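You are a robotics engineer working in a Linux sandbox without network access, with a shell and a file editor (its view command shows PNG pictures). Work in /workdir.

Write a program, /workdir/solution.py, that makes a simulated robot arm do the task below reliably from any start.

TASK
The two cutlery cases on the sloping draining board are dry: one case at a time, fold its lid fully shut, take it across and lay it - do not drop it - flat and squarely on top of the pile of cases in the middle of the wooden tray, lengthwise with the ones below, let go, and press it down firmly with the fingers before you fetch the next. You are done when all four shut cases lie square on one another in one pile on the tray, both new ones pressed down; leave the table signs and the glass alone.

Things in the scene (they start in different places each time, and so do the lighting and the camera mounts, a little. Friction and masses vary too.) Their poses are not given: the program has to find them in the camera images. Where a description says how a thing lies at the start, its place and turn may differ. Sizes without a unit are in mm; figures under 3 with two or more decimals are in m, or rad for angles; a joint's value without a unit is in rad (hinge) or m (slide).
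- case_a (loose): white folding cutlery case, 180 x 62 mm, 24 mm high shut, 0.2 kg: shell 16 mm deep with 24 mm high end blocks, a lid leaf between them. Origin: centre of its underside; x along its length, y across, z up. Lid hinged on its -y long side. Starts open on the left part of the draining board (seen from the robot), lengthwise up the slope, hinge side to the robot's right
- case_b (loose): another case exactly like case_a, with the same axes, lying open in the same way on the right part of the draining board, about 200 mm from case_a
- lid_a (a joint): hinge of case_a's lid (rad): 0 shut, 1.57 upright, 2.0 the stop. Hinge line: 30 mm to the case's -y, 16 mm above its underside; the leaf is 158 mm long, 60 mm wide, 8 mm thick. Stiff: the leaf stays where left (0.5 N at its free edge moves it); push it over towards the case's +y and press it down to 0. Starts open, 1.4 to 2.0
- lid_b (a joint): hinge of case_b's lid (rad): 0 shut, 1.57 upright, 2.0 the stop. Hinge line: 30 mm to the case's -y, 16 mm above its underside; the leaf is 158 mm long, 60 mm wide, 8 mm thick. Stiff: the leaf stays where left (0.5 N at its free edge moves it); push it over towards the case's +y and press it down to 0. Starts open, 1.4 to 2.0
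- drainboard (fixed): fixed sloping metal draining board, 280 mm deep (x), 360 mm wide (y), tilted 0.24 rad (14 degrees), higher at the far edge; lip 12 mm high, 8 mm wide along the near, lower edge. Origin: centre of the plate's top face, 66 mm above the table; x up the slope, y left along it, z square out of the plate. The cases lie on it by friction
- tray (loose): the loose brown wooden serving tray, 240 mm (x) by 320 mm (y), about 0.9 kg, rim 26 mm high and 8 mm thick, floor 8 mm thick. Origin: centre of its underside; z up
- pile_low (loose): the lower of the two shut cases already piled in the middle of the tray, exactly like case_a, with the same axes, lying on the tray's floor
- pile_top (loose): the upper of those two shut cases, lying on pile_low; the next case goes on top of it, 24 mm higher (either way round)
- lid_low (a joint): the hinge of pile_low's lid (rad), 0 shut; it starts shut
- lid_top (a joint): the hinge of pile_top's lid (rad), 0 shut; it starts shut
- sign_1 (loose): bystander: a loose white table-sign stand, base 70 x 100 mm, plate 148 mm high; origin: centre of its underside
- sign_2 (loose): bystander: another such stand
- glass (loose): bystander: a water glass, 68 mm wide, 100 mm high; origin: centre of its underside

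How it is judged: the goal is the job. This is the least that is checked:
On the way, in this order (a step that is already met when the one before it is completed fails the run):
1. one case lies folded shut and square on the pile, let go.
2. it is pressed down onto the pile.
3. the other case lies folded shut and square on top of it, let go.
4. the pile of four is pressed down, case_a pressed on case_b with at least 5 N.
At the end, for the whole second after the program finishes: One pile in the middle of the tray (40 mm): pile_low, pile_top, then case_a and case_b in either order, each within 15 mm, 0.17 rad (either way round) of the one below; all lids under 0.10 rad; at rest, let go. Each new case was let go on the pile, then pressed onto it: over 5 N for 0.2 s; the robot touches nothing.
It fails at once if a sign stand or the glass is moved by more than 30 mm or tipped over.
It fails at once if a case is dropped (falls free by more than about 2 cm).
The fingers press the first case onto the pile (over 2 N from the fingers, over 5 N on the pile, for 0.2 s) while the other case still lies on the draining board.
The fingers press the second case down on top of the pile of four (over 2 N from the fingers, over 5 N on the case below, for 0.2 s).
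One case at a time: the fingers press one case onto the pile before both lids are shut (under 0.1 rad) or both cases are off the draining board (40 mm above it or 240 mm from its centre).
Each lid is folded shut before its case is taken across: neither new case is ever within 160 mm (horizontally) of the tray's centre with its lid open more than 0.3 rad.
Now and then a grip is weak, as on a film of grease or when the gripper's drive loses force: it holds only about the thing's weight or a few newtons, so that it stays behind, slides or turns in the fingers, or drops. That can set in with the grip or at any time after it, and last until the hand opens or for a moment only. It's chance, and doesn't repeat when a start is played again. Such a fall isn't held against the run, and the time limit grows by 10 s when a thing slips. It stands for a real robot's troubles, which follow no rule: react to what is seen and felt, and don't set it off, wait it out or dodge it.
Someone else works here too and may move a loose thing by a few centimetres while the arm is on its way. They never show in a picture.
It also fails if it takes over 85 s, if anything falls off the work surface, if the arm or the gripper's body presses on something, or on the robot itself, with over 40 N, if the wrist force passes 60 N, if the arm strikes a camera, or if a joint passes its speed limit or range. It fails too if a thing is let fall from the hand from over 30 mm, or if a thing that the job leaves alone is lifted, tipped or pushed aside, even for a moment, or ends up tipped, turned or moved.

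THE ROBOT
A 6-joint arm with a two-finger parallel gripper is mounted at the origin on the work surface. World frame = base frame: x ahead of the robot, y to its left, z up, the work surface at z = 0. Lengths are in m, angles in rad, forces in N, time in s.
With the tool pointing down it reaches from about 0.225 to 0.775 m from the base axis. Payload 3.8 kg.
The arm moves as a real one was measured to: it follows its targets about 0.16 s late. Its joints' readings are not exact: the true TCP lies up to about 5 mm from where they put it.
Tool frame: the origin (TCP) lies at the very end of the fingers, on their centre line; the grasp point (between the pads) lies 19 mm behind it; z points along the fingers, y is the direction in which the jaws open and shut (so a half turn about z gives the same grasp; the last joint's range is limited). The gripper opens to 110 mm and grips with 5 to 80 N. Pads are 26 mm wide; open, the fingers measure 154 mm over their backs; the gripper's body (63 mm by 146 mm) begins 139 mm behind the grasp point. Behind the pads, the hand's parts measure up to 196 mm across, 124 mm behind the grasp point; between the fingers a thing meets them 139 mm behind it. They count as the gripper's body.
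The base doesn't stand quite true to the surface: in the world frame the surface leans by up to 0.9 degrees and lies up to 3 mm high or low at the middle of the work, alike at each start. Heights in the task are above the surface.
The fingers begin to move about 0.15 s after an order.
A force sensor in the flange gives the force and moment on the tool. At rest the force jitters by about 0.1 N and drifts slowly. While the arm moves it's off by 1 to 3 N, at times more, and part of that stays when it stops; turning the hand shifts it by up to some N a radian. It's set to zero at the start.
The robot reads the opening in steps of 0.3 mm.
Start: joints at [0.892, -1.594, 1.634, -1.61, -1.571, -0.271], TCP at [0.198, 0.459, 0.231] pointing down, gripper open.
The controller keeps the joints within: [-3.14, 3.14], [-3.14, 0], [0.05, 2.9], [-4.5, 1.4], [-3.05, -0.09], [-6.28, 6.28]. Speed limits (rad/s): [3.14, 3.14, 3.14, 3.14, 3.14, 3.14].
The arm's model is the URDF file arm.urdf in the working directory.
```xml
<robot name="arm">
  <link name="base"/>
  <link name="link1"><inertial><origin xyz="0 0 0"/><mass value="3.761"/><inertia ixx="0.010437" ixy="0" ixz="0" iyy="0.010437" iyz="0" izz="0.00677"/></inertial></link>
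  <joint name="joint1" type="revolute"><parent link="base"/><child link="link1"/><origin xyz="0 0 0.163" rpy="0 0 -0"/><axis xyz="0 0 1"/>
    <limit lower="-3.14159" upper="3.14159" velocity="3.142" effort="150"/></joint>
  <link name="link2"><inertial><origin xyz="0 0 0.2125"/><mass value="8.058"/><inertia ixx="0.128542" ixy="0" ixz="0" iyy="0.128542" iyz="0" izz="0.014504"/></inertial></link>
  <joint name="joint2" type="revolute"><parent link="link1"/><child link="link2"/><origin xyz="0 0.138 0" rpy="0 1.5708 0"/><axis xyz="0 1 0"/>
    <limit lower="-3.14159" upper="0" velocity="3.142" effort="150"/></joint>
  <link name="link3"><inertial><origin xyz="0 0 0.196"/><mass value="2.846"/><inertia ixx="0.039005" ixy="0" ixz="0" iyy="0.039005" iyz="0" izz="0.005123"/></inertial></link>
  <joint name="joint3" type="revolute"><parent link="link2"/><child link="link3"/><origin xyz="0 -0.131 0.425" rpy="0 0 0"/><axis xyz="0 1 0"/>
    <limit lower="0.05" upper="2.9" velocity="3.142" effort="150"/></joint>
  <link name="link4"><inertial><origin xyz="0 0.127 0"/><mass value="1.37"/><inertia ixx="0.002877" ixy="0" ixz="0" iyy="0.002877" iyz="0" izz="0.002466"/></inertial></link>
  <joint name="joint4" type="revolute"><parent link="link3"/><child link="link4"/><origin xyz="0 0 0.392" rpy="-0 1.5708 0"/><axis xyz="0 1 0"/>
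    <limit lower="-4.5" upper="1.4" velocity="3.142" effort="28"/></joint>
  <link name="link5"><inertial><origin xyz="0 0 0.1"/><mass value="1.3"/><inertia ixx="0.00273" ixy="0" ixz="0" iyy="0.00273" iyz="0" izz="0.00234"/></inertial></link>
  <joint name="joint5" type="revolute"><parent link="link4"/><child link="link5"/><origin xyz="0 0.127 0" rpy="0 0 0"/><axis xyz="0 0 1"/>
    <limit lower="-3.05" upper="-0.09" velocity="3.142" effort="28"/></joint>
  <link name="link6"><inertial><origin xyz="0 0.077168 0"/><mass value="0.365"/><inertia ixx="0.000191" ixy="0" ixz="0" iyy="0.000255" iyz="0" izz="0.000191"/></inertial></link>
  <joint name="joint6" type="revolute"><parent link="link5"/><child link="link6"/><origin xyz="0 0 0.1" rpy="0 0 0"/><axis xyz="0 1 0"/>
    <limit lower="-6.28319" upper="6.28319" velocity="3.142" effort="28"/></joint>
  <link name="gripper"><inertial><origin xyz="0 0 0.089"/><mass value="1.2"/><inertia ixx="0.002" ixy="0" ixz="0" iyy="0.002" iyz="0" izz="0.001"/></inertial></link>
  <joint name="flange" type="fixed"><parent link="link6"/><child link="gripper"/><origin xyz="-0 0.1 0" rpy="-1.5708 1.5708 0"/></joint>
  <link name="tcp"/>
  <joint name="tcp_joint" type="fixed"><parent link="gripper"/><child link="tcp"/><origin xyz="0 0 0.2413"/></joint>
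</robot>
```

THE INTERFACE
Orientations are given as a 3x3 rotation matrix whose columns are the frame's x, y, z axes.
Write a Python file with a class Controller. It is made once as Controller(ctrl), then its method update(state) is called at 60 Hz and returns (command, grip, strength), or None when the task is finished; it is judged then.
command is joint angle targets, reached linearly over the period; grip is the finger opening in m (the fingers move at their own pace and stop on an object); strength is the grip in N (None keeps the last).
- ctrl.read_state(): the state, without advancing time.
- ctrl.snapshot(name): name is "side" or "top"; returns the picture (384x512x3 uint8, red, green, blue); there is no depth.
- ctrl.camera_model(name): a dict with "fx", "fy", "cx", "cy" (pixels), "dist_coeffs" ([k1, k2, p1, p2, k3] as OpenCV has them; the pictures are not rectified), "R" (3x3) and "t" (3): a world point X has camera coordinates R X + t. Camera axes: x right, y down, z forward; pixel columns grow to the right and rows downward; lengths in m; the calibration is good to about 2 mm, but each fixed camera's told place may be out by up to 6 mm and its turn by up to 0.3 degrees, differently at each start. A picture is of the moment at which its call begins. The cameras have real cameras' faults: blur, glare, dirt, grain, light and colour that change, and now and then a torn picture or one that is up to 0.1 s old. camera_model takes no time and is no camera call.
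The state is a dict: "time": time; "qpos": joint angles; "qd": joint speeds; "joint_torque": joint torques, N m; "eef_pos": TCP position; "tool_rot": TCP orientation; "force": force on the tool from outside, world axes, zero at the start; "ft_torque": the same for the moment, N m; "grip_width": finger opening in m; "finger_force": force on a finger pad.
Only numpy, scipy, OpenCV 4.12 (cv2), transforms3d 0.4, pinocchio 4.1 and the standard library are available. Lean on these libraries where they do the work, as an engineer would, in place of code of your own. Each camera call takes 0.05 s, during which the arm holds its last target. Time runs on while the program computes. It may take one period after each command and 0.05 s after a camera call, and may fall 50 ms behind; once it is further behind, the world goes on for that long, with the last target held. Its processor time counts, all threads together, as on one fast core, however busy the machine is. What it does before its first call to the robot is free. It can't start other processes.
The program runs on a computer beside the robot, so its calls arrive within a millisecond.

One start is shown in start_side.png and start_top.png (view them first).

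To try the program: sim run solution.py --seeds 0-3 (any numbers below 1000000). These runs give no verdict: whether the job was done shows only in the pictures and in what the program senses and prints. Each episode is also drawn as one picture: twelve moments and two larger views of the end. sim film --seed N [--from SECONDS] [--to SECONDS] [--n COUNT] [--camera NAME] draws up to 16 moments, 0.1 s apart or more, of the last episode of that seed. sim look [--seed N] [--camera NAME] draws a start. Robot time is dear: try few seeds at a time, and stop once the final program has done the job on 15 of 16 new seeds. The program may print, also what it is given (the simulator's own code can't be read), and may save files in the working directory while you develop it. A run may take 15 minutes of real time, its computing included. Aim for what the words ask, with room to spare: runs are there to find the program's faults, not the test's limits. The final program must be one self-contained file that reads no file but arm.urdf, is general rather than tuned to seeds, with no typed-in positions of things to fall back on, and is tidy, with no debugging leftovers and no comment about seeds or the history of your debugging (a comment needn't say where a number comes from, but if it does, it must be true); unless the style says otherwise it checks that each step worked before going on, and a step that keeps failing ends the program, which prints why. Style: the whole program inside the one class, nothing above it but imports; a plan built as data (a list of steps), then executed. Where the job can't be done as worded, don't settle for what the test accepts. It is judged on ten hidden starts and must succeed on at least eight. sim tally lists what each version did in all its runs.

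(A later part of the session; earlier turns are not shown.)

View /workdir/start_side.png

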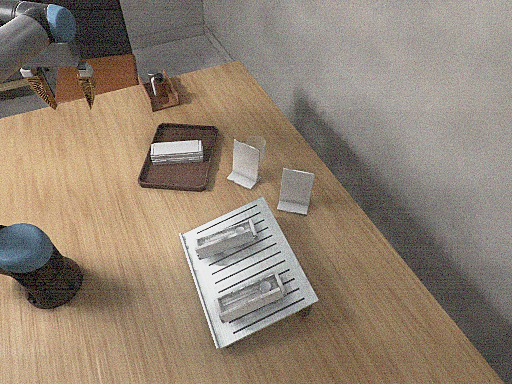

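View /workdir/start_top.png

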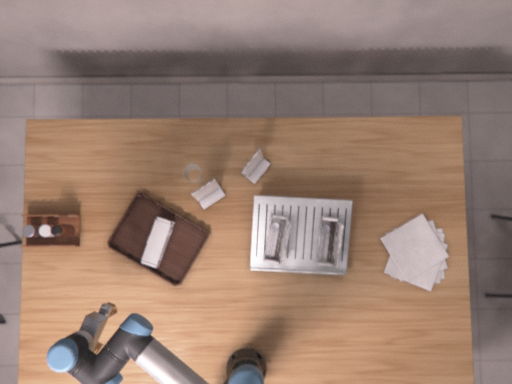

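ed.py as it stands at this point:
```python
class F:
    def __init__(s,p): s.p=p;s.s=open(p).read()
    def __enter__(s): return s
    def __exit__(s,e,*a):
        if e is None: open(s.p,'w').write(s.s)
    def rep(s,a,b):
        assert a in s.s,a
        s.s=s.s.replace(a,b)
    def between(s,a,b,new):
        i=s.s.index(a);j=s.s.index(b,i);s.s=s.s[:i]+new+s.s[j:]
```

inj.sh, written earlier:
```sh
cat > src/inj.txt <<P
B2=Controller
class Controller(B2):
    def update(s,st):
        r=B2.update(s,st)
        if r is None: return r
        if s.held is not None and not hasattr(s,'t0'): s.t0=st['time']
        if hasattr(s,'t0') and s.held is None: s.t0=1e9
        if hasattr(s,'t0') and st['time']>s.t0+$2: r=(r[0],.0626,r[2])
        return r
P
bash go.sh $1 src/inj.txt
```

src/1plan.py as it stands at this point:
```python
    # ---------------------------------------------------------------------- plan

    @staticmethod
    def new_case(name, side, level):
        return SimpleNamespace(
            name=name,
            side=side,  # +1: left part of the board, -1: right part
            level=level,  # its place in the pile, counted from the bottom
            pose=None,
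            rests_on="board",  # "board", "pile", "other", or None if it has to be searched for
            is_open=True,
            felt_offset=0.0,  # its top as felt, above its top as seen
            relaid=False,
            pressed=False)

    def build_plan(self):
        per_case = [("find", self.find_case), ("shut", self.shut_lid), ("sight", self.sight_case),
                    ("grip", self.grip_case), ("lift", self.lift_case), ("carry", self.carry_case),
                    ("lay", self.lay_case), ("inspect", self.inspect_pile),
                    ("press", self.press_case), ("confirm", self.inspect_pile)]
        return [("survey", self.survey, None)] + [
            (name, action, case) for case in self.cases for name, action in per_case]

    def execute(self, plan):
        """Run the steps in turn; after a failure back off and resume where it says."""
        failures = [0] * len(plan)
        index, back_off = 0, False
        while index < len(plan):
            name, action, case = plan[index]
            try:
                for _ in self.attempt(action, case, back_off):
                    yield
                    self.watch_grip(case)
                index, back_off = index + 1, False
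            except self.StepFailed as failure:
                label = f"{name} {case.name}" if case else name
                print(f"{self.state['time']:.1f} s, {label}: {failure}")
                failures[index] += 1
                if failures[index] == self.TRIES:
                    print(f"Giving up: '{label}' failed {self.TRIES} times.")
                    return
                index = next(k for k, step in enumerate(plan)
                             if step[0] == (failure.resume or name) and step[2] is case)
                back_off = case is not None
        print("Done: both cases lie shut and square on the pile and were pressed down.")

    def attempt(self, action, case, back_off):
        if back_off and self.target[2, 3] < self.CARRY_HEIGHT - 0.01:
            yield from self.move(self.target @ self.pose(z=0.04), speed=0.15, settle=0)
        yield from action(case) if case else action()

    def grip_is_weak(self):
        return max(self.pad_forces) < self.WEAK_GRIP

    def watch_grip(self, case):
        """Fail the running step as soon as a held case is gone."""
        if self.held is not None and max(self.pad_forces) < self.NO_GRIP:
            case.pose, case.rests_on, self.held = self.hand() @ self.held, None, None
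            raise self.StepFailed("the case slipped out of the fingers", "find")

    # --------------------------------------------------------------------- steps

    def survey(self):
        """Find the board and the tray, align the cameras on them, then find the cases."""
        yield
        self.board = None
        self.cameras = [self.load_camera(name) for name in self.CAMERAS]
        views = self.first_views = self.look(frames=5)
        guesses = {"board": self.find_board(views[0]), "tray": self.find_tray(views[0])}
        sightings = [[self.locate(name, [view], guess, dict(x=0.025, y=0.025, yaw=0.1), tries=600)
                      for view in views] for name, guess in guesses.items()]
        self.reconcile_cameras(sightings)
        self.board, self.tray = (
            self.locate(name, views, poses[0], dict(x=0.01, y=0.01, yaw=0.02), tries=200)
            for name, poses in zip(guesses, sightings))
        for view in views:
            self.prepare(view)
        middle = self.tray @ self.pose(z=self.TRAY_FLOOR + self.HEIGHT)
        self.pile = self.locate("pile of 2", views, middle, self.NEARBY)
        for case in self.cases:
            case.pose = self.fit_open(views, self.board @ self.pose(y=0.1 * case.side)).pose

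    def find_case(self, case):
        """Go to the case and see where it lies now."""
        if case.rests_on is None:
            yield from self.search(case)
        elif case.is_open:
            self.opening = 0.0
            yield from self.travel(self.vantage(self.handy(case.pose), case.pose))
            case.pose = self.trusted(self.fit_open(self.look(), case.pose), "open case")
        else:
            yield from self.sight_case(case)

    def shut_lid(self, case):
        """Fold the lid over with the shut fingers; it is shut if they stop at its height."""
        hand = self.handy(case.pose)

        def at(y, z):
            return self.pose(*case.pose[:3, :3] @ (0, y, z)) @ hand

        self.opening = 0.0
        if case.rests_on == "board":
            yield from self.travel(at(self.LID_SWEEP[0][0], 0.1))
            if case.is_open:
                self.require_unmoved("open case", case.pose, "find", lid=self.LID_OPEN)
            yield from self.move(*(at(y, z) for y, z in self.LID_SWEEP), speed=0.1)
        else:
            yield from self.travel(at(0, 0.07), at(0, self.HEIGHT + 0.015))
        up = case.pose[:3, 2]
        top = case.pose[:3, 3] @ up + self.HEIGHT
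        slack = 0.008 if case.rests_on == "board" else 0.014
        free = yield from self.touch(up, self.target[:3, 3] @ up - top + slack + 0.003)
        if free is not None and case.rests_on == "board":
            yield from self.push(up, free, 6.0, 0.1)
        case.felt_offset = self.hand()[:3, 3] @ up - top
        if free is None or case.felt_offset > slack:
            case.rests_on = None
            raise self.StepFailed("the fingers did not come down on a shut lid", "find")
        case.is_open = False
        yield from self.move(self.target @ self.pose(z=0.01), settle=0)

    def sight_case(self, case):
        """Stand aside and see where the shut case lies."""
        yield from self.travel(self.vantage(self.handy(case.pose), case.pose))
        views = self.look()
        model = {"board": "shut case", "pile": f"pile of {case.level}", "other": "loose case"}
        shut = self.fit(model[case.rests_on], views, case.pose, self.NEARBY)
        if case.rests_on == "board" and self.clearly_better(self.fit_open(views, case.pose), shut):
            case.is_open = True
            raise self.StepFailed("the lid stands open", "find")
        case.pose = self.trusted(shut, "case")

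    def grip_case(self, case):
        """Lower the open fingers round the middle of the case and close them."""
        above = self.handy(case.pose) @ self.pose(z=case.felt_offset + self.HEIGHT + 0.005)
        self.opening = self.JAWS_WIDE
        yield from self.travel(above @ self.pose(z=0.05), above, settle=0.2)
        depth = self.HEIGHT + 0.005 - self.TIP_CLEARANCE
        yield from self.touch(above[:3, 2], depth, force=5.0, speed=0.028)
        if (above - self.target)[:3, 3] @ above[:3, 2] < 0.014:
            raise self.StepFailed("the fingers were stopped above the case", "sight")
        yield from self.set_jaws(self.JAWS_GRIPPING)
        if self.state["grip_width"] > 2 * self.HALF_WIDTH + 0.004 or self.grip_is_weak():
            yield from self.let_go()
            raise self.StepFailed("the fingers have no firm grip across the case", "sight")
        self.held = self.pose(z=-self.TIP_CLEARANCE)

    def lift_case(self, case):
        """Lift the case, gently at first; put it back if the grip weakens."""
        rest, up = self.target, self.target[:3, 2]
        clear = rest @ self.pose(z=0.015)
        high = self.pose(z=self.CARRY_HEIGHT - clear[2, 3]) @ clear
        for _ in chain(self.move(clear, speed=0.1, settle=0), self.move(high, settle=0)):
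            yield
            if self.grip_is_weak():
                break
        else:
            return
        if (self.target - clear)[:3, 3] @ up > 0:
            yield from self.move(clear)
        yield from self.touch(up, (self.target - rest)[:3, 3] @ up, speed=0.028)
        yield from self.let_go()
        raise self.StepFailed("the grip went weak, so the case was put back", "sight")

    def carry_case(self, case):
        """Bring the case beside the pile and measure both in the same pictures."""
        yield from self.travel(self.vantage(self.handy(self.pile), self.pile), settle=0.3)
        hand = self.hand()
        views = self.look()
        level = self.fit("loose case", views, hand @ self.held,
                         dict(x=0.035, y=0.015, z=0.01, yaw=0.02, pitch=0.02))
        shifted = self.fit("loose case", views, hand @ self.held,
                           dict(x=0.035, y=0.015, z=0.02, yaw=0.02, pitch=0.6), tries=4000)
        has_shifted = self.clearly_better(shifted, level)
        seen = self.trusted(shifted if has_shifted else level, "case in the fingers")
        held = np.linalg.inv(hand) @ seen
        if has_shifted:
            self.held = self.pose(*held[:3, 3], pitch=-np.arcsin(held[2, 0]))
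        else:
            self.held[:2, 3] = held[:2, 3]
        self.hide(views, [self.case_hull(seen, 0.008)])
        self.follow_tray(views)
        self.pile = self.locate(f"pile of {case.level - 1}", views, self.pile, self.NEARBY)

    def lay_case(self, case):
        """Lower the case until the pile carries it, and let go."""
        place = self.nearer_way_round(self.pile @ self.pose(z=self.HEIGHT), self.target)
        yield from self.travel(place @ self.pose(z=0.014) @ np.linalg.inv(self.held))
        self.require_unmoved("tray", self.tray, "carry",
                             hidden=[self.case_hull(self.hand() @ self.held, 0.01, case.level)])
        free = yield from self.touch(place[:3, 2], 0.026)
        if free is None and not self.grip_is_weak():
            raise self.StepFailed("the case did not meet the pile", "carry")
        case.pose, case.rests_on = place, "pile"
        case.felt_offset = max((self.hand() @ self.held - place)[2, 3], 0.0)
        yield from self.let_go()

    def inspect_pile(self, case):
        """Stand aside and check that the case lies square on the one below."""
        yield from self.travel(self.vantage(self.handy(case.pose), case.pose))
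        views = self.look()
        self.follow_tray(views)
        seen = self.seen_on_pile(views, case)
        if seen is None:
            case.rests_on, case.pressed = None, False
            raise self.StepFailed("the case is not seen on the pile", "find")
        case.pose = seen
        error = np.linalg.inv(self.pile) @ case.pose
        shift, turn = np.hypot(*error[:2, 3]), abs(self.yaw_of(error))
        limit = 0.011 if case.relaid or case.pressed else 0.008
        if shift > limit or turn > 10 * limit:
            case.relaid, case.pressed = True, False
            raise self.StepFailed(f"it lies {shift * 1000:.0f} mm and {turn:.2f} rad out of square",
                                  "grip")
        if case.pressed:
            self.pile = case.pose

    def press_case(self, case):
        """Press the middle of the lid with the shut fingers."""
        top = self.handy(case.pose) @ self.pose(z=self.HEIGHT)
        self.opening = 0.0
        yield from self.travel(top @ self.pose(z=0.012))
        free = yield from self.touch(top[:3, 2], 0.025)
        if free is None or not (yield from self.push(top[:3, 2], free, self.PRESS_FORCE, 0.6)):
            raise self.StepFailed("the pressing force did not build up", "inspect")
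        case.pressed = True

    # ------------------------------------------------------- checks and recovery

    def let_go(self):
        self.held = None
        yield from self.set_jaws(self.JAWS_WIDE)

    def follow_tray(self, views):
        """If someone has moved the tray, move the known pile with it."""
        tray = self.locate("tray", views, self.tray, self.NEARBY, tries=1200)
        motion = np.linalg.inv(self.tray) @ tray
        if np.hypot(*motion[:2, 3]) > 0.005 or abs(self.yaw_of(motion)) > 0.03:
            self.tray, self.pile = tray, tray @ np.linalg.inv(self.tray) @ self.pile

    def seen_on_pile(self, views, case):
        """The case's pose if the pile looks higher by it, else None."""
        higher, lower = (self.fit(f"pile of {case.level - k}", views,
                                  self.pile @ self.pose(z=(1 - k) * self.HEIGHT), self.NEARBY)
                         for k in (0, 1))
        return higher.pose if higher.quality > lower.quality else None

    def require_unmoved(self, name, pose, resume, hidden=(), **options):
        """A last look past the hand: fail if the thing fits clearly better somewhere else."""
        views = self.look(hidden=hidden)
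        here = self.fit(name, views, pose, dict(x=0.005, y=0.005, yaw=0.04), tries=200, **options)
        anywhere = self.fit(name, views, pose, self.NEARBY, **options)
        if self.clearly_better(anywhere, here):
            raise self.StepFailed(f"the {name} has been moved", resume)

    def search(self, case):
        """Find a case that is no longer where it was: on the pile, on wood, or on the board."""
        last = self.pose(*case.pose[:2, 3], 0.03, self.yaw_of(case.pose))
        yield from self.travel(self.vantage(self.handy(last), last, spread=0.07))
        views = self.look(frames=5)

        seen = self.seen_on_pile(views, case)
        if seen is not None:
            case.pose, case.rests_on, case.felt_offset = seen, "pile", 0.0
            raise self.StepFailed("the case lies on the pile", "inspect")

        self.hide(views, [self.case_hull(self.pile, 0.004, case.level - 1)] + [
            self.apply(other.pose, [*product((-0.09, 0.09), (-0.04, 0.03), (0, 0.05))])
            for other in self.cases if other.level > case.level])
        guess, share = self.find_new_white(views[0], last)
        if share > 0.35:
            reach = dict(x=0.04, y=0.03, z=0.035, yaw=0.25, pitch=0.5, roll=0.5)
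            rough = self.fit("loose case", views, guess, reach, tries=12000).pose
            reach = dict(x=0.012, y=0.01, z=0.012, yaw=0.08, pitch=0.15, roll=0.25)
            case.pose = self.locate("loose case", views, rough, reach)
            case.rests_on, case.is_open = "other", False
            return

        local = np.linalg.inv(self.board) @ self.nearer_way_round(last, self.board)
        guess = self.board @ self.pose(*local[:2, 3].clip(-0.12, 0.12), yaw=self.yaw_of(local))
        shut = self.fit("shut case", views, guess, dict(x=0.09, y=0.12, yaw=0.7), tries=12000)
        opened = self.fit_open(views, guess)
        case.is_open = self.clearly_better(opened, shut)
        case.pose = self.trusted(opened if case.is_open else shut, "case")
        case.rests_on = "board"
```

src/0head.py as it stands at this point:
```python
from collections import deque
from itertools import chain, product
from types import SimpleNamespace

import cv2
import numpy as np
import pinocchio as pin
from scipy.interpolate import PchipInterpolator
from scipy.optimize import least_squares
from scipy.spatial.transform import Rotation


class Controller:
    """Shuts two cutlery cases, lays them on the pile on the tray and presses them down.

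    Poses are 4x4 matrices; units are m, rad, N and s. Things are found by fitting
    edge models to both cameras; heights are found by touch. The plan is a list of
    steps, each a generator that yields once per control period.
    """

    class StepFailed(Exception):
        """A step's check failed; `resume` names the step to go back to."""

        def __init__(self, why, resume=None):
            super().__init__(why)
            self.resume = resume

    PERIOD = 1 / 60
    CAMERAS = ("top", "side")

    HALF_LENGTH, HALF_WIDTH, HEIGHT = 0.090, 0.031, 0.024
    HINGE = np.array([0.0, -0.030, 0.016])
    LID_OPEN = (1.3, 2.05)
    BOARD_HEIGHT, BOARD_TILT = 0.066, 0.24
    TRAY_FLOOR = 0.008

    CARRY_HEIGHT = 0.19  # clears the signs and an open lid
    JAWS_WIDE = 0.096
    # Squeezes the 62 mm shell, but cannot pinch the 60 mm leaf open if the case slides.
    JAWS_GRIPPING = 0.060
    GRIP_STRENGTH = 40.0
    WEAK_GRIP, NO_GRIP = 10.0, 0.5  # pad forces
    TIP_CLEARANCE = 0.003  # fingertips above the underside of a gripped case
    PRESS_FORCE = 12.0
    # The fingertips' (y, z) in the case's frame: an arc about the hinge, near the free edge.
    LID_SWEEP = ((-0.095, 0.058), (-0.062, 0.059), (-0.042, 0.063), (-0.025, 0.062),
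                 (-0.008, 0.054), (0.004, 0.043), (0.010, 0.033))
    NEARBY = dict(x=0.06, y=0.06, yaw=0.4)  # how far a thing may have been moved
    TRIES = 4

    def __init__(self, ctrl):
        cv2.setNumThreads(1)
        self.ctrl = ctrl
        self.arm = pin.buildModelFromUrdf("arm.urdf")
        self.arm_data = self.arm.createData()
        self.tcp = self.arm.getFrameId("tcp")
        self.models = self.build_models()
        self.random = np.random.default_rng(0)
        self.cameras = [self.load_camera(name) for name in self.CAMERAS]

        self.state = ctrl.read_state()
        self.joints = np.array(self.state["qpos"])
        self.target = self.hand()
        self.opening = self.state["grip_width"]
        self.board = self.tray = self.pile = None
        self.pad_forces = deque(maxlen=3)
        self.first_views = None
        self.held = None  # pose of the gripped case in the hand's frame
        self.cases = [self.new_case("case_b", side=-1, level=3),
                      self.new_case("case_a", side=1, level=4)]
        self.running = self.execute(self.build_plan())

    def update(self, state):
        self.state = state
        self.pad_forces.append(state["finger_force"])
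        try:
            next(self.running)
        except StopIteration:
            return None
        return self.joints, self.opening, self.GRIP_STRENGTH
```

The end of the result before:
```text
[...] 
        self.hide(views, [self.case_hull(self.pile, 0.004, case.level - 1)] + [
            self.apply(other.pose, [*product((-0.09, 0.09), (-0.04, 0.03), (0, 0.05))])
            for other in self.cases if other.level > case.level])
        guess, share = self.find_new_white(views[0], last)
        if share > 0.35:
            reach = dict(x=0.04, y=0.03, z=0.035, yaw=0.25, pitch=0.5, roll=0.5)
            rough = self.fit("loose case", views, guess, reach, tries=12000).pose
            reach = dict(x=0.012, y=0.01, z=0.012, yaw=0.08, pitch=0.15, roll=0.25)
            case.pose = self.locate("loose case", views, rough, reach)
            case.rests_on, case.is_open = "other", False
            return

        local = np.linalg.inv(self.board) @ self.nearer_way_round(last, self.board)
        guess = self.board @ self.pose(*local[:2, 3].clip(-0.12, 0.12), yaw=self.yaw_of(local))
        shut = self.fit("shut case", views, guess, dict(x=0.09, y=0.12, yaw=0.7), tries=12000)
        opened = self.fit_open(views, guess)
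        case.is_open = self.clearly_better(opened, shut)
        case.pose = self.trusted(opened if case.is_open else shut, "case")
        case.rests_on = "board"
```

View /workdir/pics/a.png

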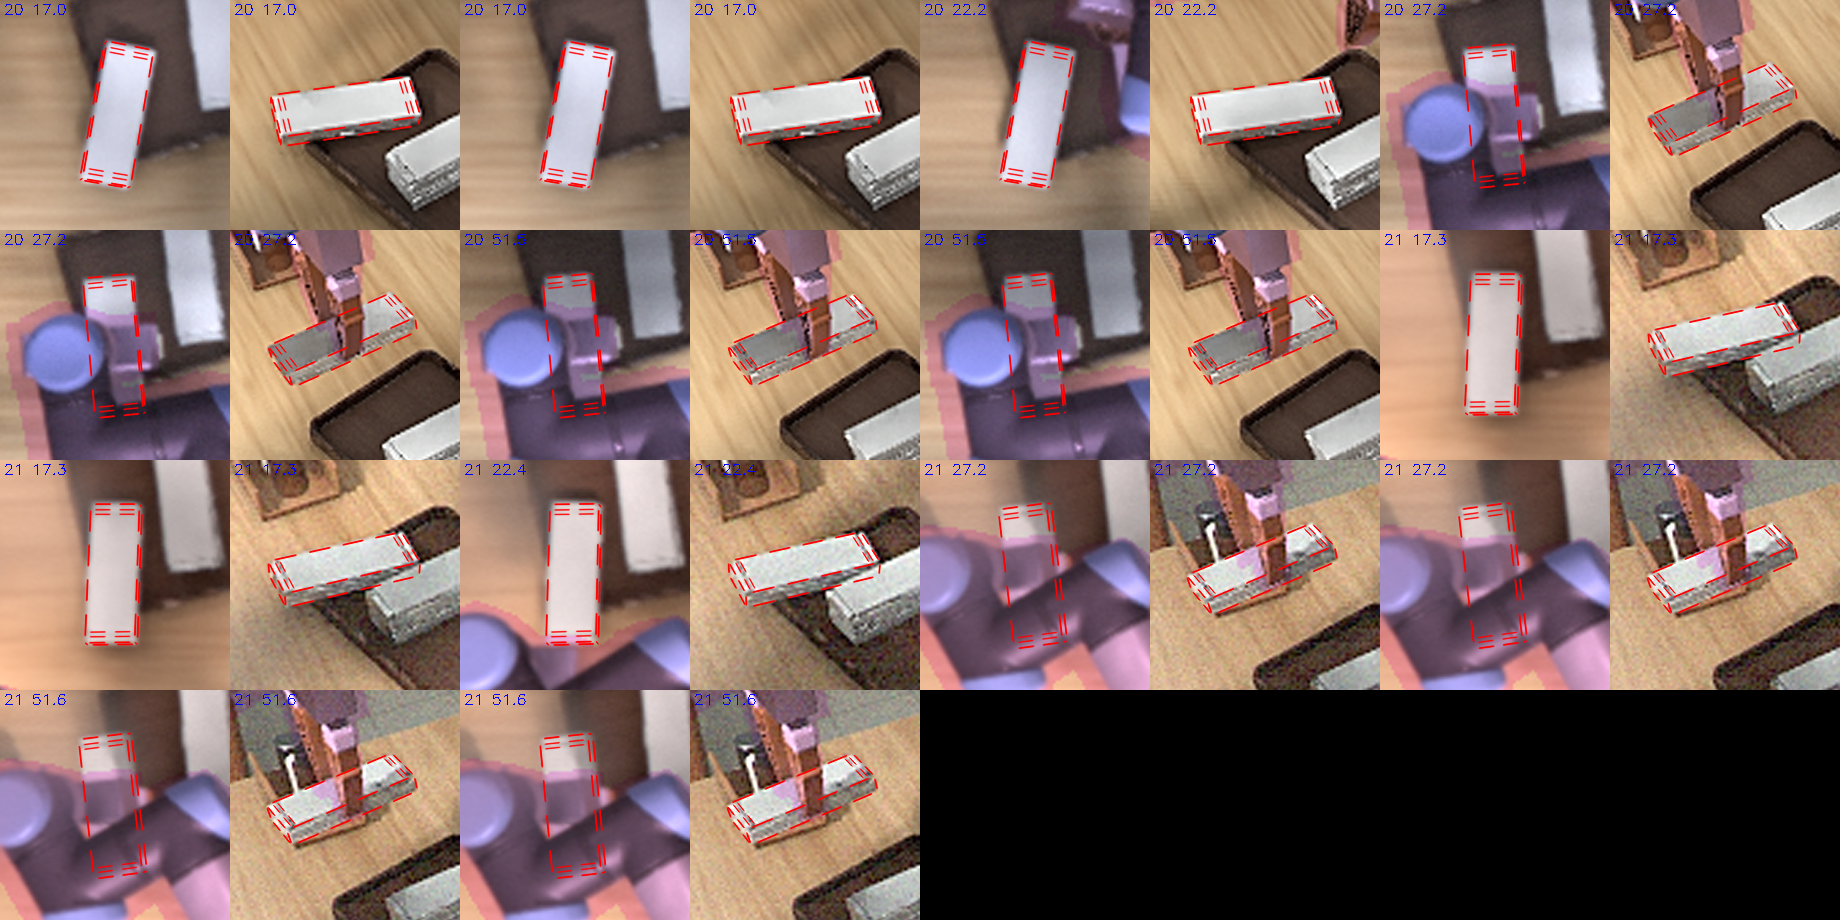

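```bash
cd /workdir; rm data/run22.pkl; python3 - <<'E'
from ed import F
with F('src/1plan.py') as f:
    f.rep('self.clearly_better(self.fit_open(views, case.pose), shut)','self.looks_open(self.fit_open(views, case.pose), shut)')
    f.rep('dict(x=0.035, y=0.015','dict(x=0.05, y=0.018')
    f.between('        """A last look past','        here = self.fit','''        """A last look past the hand: fail if the thing fits clearly better somewhere else."""
        if self.doubted is not None and np.linalg.norm((pose - self.doubted)[:3, 3]) < 0.006:
            return  # a clear view has since confirmed this place
        views = self.look(hidden=hidden)
''')
    f.rep('''            raise self.StepFailed(f"the {name} has been moved"''','''            self.doubted = pose
            raise self.StepFailed(f"the {name} seems to have been moved"''')
    f.rep('''        depth = self.HEIGHT + 0.005 -''','''        if case.rests_on == "board":
            self.require_unmoved("shut case", case.pose, "sight")
        depth = self.HEIGHT + 0.005 -''')
    f.rep('''        free = yield from self.touch(top[:3, 2]''','''        self.require_unmoved("tray", self.tray, "inspect")
        free = yield from self.touch(top[:3, 2]''')
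    f.between('            reach = dict(x=0.04, y=0.03','            case.rests_on, case.is_open = "other"','''            case.pose = self.trusted(self.fit_leaning("loose case", views, guess), "case")
''')
    f.between('        case.is_open = self.clearly_better(opened','        case.rests_on = "board"\n','''        leaning = self.fit_leaning("shut case", views, shut.pose @ self.pose(z=0.02))
        case.is_open = self.looks_open(opened, shut)
        if not case.is_open and self.clearly_better(leaning, shut):
            case.pose, case.rests_on = self.trusted(leaning, "case"), "other"
        else:
            case.pose = self.trusted(opened if case.is_open else shut, "case")
    ''')
    f.rep('''        seen = self.seen_on_pile(views, case)
        if seen is not None:''','''        self.follow_tray(views)
        seen = self.seen_on_pile(views, case)
        if seen is not None:''')
with F('src/4vision.py') as f:
    f.rep('''    @staticmethod
    def clearly_better''','''    def fit_leaning(self, name, views, guess):
        """Fit a case that may be propped up on something."""
        wide = dict(x=0.04, y=0.03, z=0.035, yaw=0.25, pitch=0.5, roll=0.5)
        narrow = dict(x=0.012, y=0.01, z=0.012, yaw=0.08, pitch=0.15, roll=0.25)
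        return self.fit(name, views, self.fit(name, views, guess, wide, tries=12000).pose, narrow)

    def looks_open(self, opened, shut):
        return opened.quality > 0.22 and self.clearly_better(opened, shut)

    @staticmethod
    def clearly_better''')
with F('src/0head.py') as f:
    f.rep('        self.first_views = None\n','        self.first_views = None\n        self.doubted = None  # the last pose that a partly blocked view put in doubt\n')
with F('src/dev.txt') as f:
    f.rep("            s.sv=1;","""            for l in s.L['looks']:
                for n in s.CAMERAS: a,b,c=l[n][:3];l[n]=[np.maximum(np.minimum(a,b),np.minimum(np.maximum(a,b),c))]*3
            s.sv=1;""")
E
bash inj.sh 23 0.9; bash inj.sh 24 1.45; bash inj.sh 25 4.7
```

```text
seed 23: ran (69.58 s, 4.3 s of it while the program computed)
  peaks (forces smoothed over 0.04 s; joint_speed as a share of its limit): {'wrist_N': 13.16, 'joint_speed': 0.62}
  printed:
    key 65571
       11.3 fit shut case d [0.1 0.  0. ] [-0.  0.  0.] lid 0.00 m 12.5 seen 63 q 0.20
       11.3 fit open case d [15.5  0.8  0. ] [-0.02  0.    0.  ] lid 1.39 m 3.4 seen 60 q 0.06
       12.8 fit shut case d [ 0.3 -0.6 -0. ] [-0.  0.  0.] lid 0.00 m 8.0 seen 39 q 0.21
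       12.8 fit shut case d [ 0.4 -0.4 -0. ] [-0.  0. -0.] lid 0.00 m 8.0 seen 39 q 0.21
    15.9 s, carry case_b: the case slipped out of the fingers
       pad force [ 0. 13. 13. 13.]
       17.1 fit pile of 3 d [ 2.6 12.6  0. ] [-0.06  0.    0.  ] lid 0.00 m 6.1 seen 39 q 0.15
       17.1 fit pile of 2 d [ 0.7 -0.7  0. ] [-0.01  0.    0.  ] lid 0.00 m 18.9 seen 40 q 0.48
       17.1 fit shut case d [  1.  -12.5   0. ] [0.04 0.   0.  ] lid 0.00 m 9.0 seen 55 q 0.16
       17.1 fit open case d [16.5 -7.6  0. ] [0.02 0.   0.  ] lid 1.44 m 2.3 seen 59 q 0.04
       17.1 fit shut case d [ -1.1   0.6 -24.5] [ 0.02  0.03 -0.04] lid 0.00 m 9.9 seen 54 q 0.18
       17.1 fit shut case d [ 0.4 -0.5 -1.3] [-0.   -0.02 -0.05] lid 0.00 m 10.0 seen 55 q 0.18
       25.0 fit shut case d [-0.   0.1 -0. ] [0. 0. 0.] lid 0.00 m 10.2 seen 54 q 0.19
       25.0 fit open case d [15.7  4.7 -0. ] [-0.02  0.    0.  ] lid 1.45 m 3.5 seen 59 q 0.06
       26.6 fit shut case d [ 0.6 -1.7 -0. ] [ 0.  0. -0.] lid 0.00 m 4.8 seen 35 q 0.14
       26.6 fit shut case d [ 0.6 -1.6 -0. ] [ 0.  0. -0.] lid 0.00 m 4.8 seen 35 q 0.14
       31.9 fit loose case d [ 6.3 -6.4 -3.6] [ 0. -0.  0.] lid 0.00 m 18.5 seen 49 q 0.38
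       31.9 fit loose case d [ 7.  -7.  -2.5] [ 0.   -0.01 -0.  ] lid 0.00 m 18.5 seen 49 q 0.38
       31.9 fit pile of 2 d [0.  0.2 0. ] [0. 0. 0.] lid 0.00 m 20.3 seen 42 q 0.48
       pad force [13.2 13.3 13.3 14.5]
       36.9 fit pile of 3 d [1.6 1.5 0. ] [-0.02  0.    0.  ] lid 0.00 m 20.8 seen 51 q 0.41
       36.9 fit pile of 2 d [ 8.3 -4.4  0. ] [0.04 0.   0.  ] lid 0.00 m 8.6 seen 51 q 0.17
       42.0 fit pile of 3 d [1.1 1.6 0. ] [-0.01  0.    0.  ] lid 0.00 m 21.0 seen 51 q 0.41
       42.0 fit pile of 2 d [ 8.5 -5.   0. ] [0.05 0.   0.  ] lid 0.00 m 8.7 seen 51 q 0.17
       51.1 fit shut case d [-1.5 -2.4  0. ] [ 0.01  0.   -0.  ] lid 0.00 m 10.2 seen 68 q 0.15
       52.6 fit shut case d [ 0.2 -1.7  0. ] [0. 0. 0.] lid 0.00 m 7.8 seen 43 q 0.18
       52.6 fit shut case d [ 0.2 -1.7 -0. ] [0. 0. 0.] lid 0.00 m 7.8 seen 43 q 0.18
       57.6 fit loose case d [ 5.7 -6.9 -2.3] [-0.02 -0.01  0.  ] lid 0.00 m 18.4 seen 48 q 0.38
       57.6 fit loose case d [ 5.3 -7.  -2.6] [-0.01 -0.    0.  ] lid 0.00 m 18.3 seen 48 q 0.38
       57.6 fit pile of 3 d [-0.4  0.5  0. ] [-0.  0.  0.] lid 0.00 m 18.8 seen 42 q 0.45
       pad force [12.8 13.  13.  13.8]
       62.7 fit pile of 4 d [1.4 0.3 0. ] [-0.02  0.    0.  ] lid 0.00 m 22.3 seen 51 q 0.43
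       62.7 fit pile of 3 d [ 4.8 -2.8  0. ] [-0.03  0.    0.  ] lid 0.00 m 9.2 seen 51 q 0.18
       67.8 fit pile of 4 d [1.3 0.2 0. ] [-0.02  0.    0.  ] lid 0.00 m 22.2 seen 51 q 0.43
       67.8 fit pile of 3 d [ 4.7 -2.3  0. ] [-0.01  0.    0.  ] lid 0.00 m 9.3 seen 51 q 0.18
    Done: both cases lie shut and square on the pile and were pressed down.
seed 23 drawn, picture: /workdir/pics/film_32_23.png
1 run
seed 24: ran (69.97 s, 3.6 s of it while the program computed)
  peaks (forces smoothed over 0.04 s; joint_speed as a share of its limit): {'wrist_N': 13.15, 'joint_speed': 0.64}
  printed:
    key 57497
       10.9 fit shut case d [ 0.7  2.8 -0. ] [-0.01  0.    0.  ] lid 0.00 m 10.5 seen 66 q 0.16
       10.9 fit open case d [ 0.7  6.7 -0. ] [-0.01  0.    0.  ] lid 1.39 m 3.8 seen 58 q 0.07
       12.3 fit shut case d [-0.1  0.5 -0. ] [0.01 0.   0.  ] lid 0.00 m 6.6 seen 40 q 0.16
       12.3 fit shut case d [-0.1  0.2 -0. ] [0.01 0.   0.  ] lid 0.00 m 6.5 seen 40 q 0.16
    16.0 s, carry case_b: the case slipped out of the fingers
       pad force [ 0.  14.  14.  14.5]
       17.2 fit pile of 3 d [-21.8   4.3   0. ] [-0.  0.  0.] lid 0.00 m 14.4 seen 57 q 0.26
       17.2 fit pile of 2 d [ 0.3 -0.1  0. ] [0. 0. 0.] lid 0.00 m 23.5 seen 57 q 0.42
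       17.2 fit shut case d [-13.9  38.2  -0. ] [-0.23  0.    0.  ] lid 0.00 m 10.9 seen 66 q 0.17
       17.2 fit open case d [-11.2  44.   -0. ] [-0.17  0.    0.  ] lid 1.39 m 6.0 seen 59 q 0.10
       17.2 fit shut case d [  0.6  -1.5 -16.2] [-0.   -0.   -0.04] lid 0.00 m 11.0 seen 66 q 0.17
       17.2 fit shut case d [-0.7  1.6 -1.8] [0.02 0.02 0.04] lid 0.00 m 11.0 seen 66 q 0.17
       24.2 fit shut case d [-0.5  0.7 -0. ] [0.01 0.   0.  ] lid 0.00 m 14.0 seen 67 q 0.21
       24.2 fit open case d [ 0.6 42.4 -0. ] [-0.02  0.   -0.  ] lid 1.43 m 5.1 seen 59 q 0.09
       25.7 fit shut case d [0.2 1.2 0. ] [-0.02  0.    0.  ] lid 0.00 m 4.9 seen 36 q 0.14
       25.7 fit shut case d [0.1 1.1 0. ] [-0.02  0.   -0.  ] lid 0.00 m 4.9 seen 36 q 0.14
       31.4 fit loose case d [-8.6  3.6 -2.7] [-0.    0.02 -0.  ] lid 0.00 m 20.5 seen 43 q 0.47
       31.4 fit loose case d [-8.6  3.7 -2.5] [-0.    0.01 -0.  ] lid 0.00 m 20.6 seen 43 q 0.47
       31.4 fit pile of 2 d [ 1.2 -0.4  0. ] [-0.01  0.    0.  ] lid 0.00 m 21.6 seen 57 q 0.38
       pad force [12.8 12.9 12.9 13.3]
       36.3 fit pile of 3 d [0.6 0.7 0. ] [-0.01  0.    0.  ] lid 0.00 m 22.9 seen 57 q 0.40
       36.3 fit pile of 2 d [ 6.7 -3.8  0. ] [-0.01  0.    0.  ] lid 0.00 m 14.4 seen 57 q 0.25
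       41.5 fit pile of 3 d [0.5 0.6 0. ] [-0.01  0.    0.  ] lid 0.00 m 22.9 seen 57 q 0.40
       41.5 fit pile of 2 d [ 6.4 -3.9  0. ] [-0.01  0.    0.  ] lid 0.00 m 14.5 seen 57 q 0.26
       51.3 fit shut case d [-0.5  0.1  0. ] [-0.02  0.    0.  ] lid 0.00 m 15.9 seen 68 q 0.23
       52.8 fit shut case d [-0.   0.2 -0. ] [0.02 0.   0.  ] lid 0.00 m 8.7 seen 44 q 0.20
       52.8 fit shut case d [ 0.   0.3 -0. ] [0.02 0.   0.  ] lid 0.00 m 8.7 seen 44 q 0.20
       58.3 fit loose case d [-9.   3.3 -3.2] [0.   0.02 0.  ] lid 0.00 m 20.4 seen 42 q 0.48
       58.3 fit loose case d [-9.2  3.3 -3.1] [-0.    0.02  0.  ] lid 0.00 m 20.4 seen 42 q 0.48
       58.3 fit pile of 3 d [ 0.6 -0.9  0. ] [0. 0. 0.] lid 0.00 m 20.2 seen 57 q 0.36
       pad force [14.  14.1 14.1 14.5]
       63.2 fit pile of 4 d [0.4 1.1 0. ] [0.01 0.   0.  ] lid 0.00 m 22.9 seen 57 q 0.40
       63.2 fit pile of 3 d [ 5.4 -3.6  0. ] [0. 0. 0.] lid 0.00 m 12.6 seen 57 q 0.22
       68.2 fit pile of 4 d [0.3 0.9 0. ] [0.01 0.   0.  ] lid 0.00 m 23.0 seen 57 q 0.40
       68.2 fit pile of 3 d [ 5.3 -3.5  0. ] [-0.  0.  0.] lid 0.00 m 13.2 seen 57 q 0.23
    Done: both cases lie shut and square on the pile and were pressed down.
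seed 24 drawn, picture: /workdir/pics/film_33_24.png
1 run
seed 25: ran (54.63 s, 3.09 s of it while the program computed)
  peaks (forces smoothed over 0.04 s; joint_speed as a share of its limit): {'wrist_N': 13.17, 'joint_speed': 0.57}
  printed:
    key 35732
       11.1 fit shut case d [0.2 1.9 0. ] [-0.01  0.   -0.  ] lid 0.00 m 12.6 seen 66 q 0.19
       11.1 fit open case d [18.5  9.6 -0. ] [ 0.02  0.   -0.  ] lid 1.37 m 3.0 seen 56 q 0.05
       12.7 fit shut case d [-0.   1.9  0. ] [ 0.03  0.   -0.  ] lid 0.00 m 6.8 seen 42 q 0.16
       12.7 fit shut case d [0.  1.7 0. ] [ 0.03  0.   -0.  ] lid 0.00 m 6.8 seen 42 q 0.16
       17.9 fit loose case d [-1.9 -1.  -1.4] [ 0.01 -0.02 -0.  ] lid 0.00 m 21.1 seen 47 q 0.45
       17.9 fit loose case d [-1.7 -0.9 -1.2] [ 0.02 -0.02  0.  ] lid 0.00 m 21.1 seen 47 q 0.45
       17.9 fit pile of 2 d [-0.  -0.5  0. ] [-0.01  0.    0.  ] lid 0.00 m 23.1 seen 54 q 0.43
    19.6 s, lay case_b: the case slipped out of the fingers
       pad force [ 0.  13.9 14.  14.4]
       21.2 fit pile of 3 d [-1.3  0.3  0. ] [0.01 0.   0.  ] lid 0.00 m 24.2 seen 53 q 0.46
       21.2 fit pile of 2 d [-0.5  9.1  0. ] [0.03 0.   0.  ] lid 0.00 m 13.8 seen 53 q 0.26
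    21.2 s, find case_b: the case lies on the pile
       22.6 fit pile of 3 d [-1.2  0.4  0. ] [0.01 0.   0.  ] lid 0.00 m 23.6 seen 54 q 0.44
       22.6 fit pile of 2 d [-0.5  9.1  0. ] [0.04 0.   0.  ] lid 0.00 m 12.8 seen 54 q 0.24
       27.7 fit pile of 3 d [-1.2  0.4  0. ] [0.01 0.   0.  ] lid 0.00 m 24.0 seen 54 q 0.44
       27.7 fit pile of 2 d [-0.5  9.   0. ] [0.04 0.   0.  ] lid 0.00 m 13.5 seen 54 q 0.25
       36.6 fit shut case d [ 0.1 -0.3 -0. ] [0.03 0.   0.  ] lid 0.00 m 12.0 seen 66 q 0.18
       38.1 fit shut case d [-0.1  0.6  0. ] [ 0.01  0.   -0.  ] lid 0.00 m 8.2 seen 42 q 0.19
       38.1 fit shut case d [-0.1  0.7  0. ] [ 0.01  0.   -0.  ] lid 0.00 m 8.2 seen 42 q 0.19
       42.9 fit loose case d [-2.6 -1.8 -2.2] [ 0.   -0.01 -0.  ] lid 0.00 m 20.7 seen 48 q 0.43
       42.9 fit loose case d [-2.3 -2.  -1.9] [ 0.   -0.02 -0.  ] lid 0.00 m 20.7 seen 47 q 0.44
       42.9 fit pile of 3 d [ 0.2 -1.   0. ] [0.01 0.   0.  ] lid 0.00 m 20.3 seen 54 q 0.37
       pad force [12.9 13.1 13.1 13.4]
       48.0 fit pile of 4 d [-1.  -0.6  0. ] [0. 0. 0.] lid 0.00 m 22.1 seen 54 q 0.41
       48.0 fit pile of 3 d [-0.   8.8  0. ] [0.01 0.   0.  ] lid 0.00 m 11.9 seen 54 q 0.22
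       52.8 fit pile of 4 d [-1.  -0.9  0. ] [-0.  0.  0.] lid 0.00 m 21.3 seen 50 q 0.42
       52.8 fit pile of 3 d [0.  9.3 0. ] [0.02 0.   0.  ] lid 0.00 m 10.9 seen 50 q 0.22
    Done: both cases lie shut and square on the pile and were pressed down.
seed 25 drawn, picture: /workdir/pics/film_34_25.png
1 run
```

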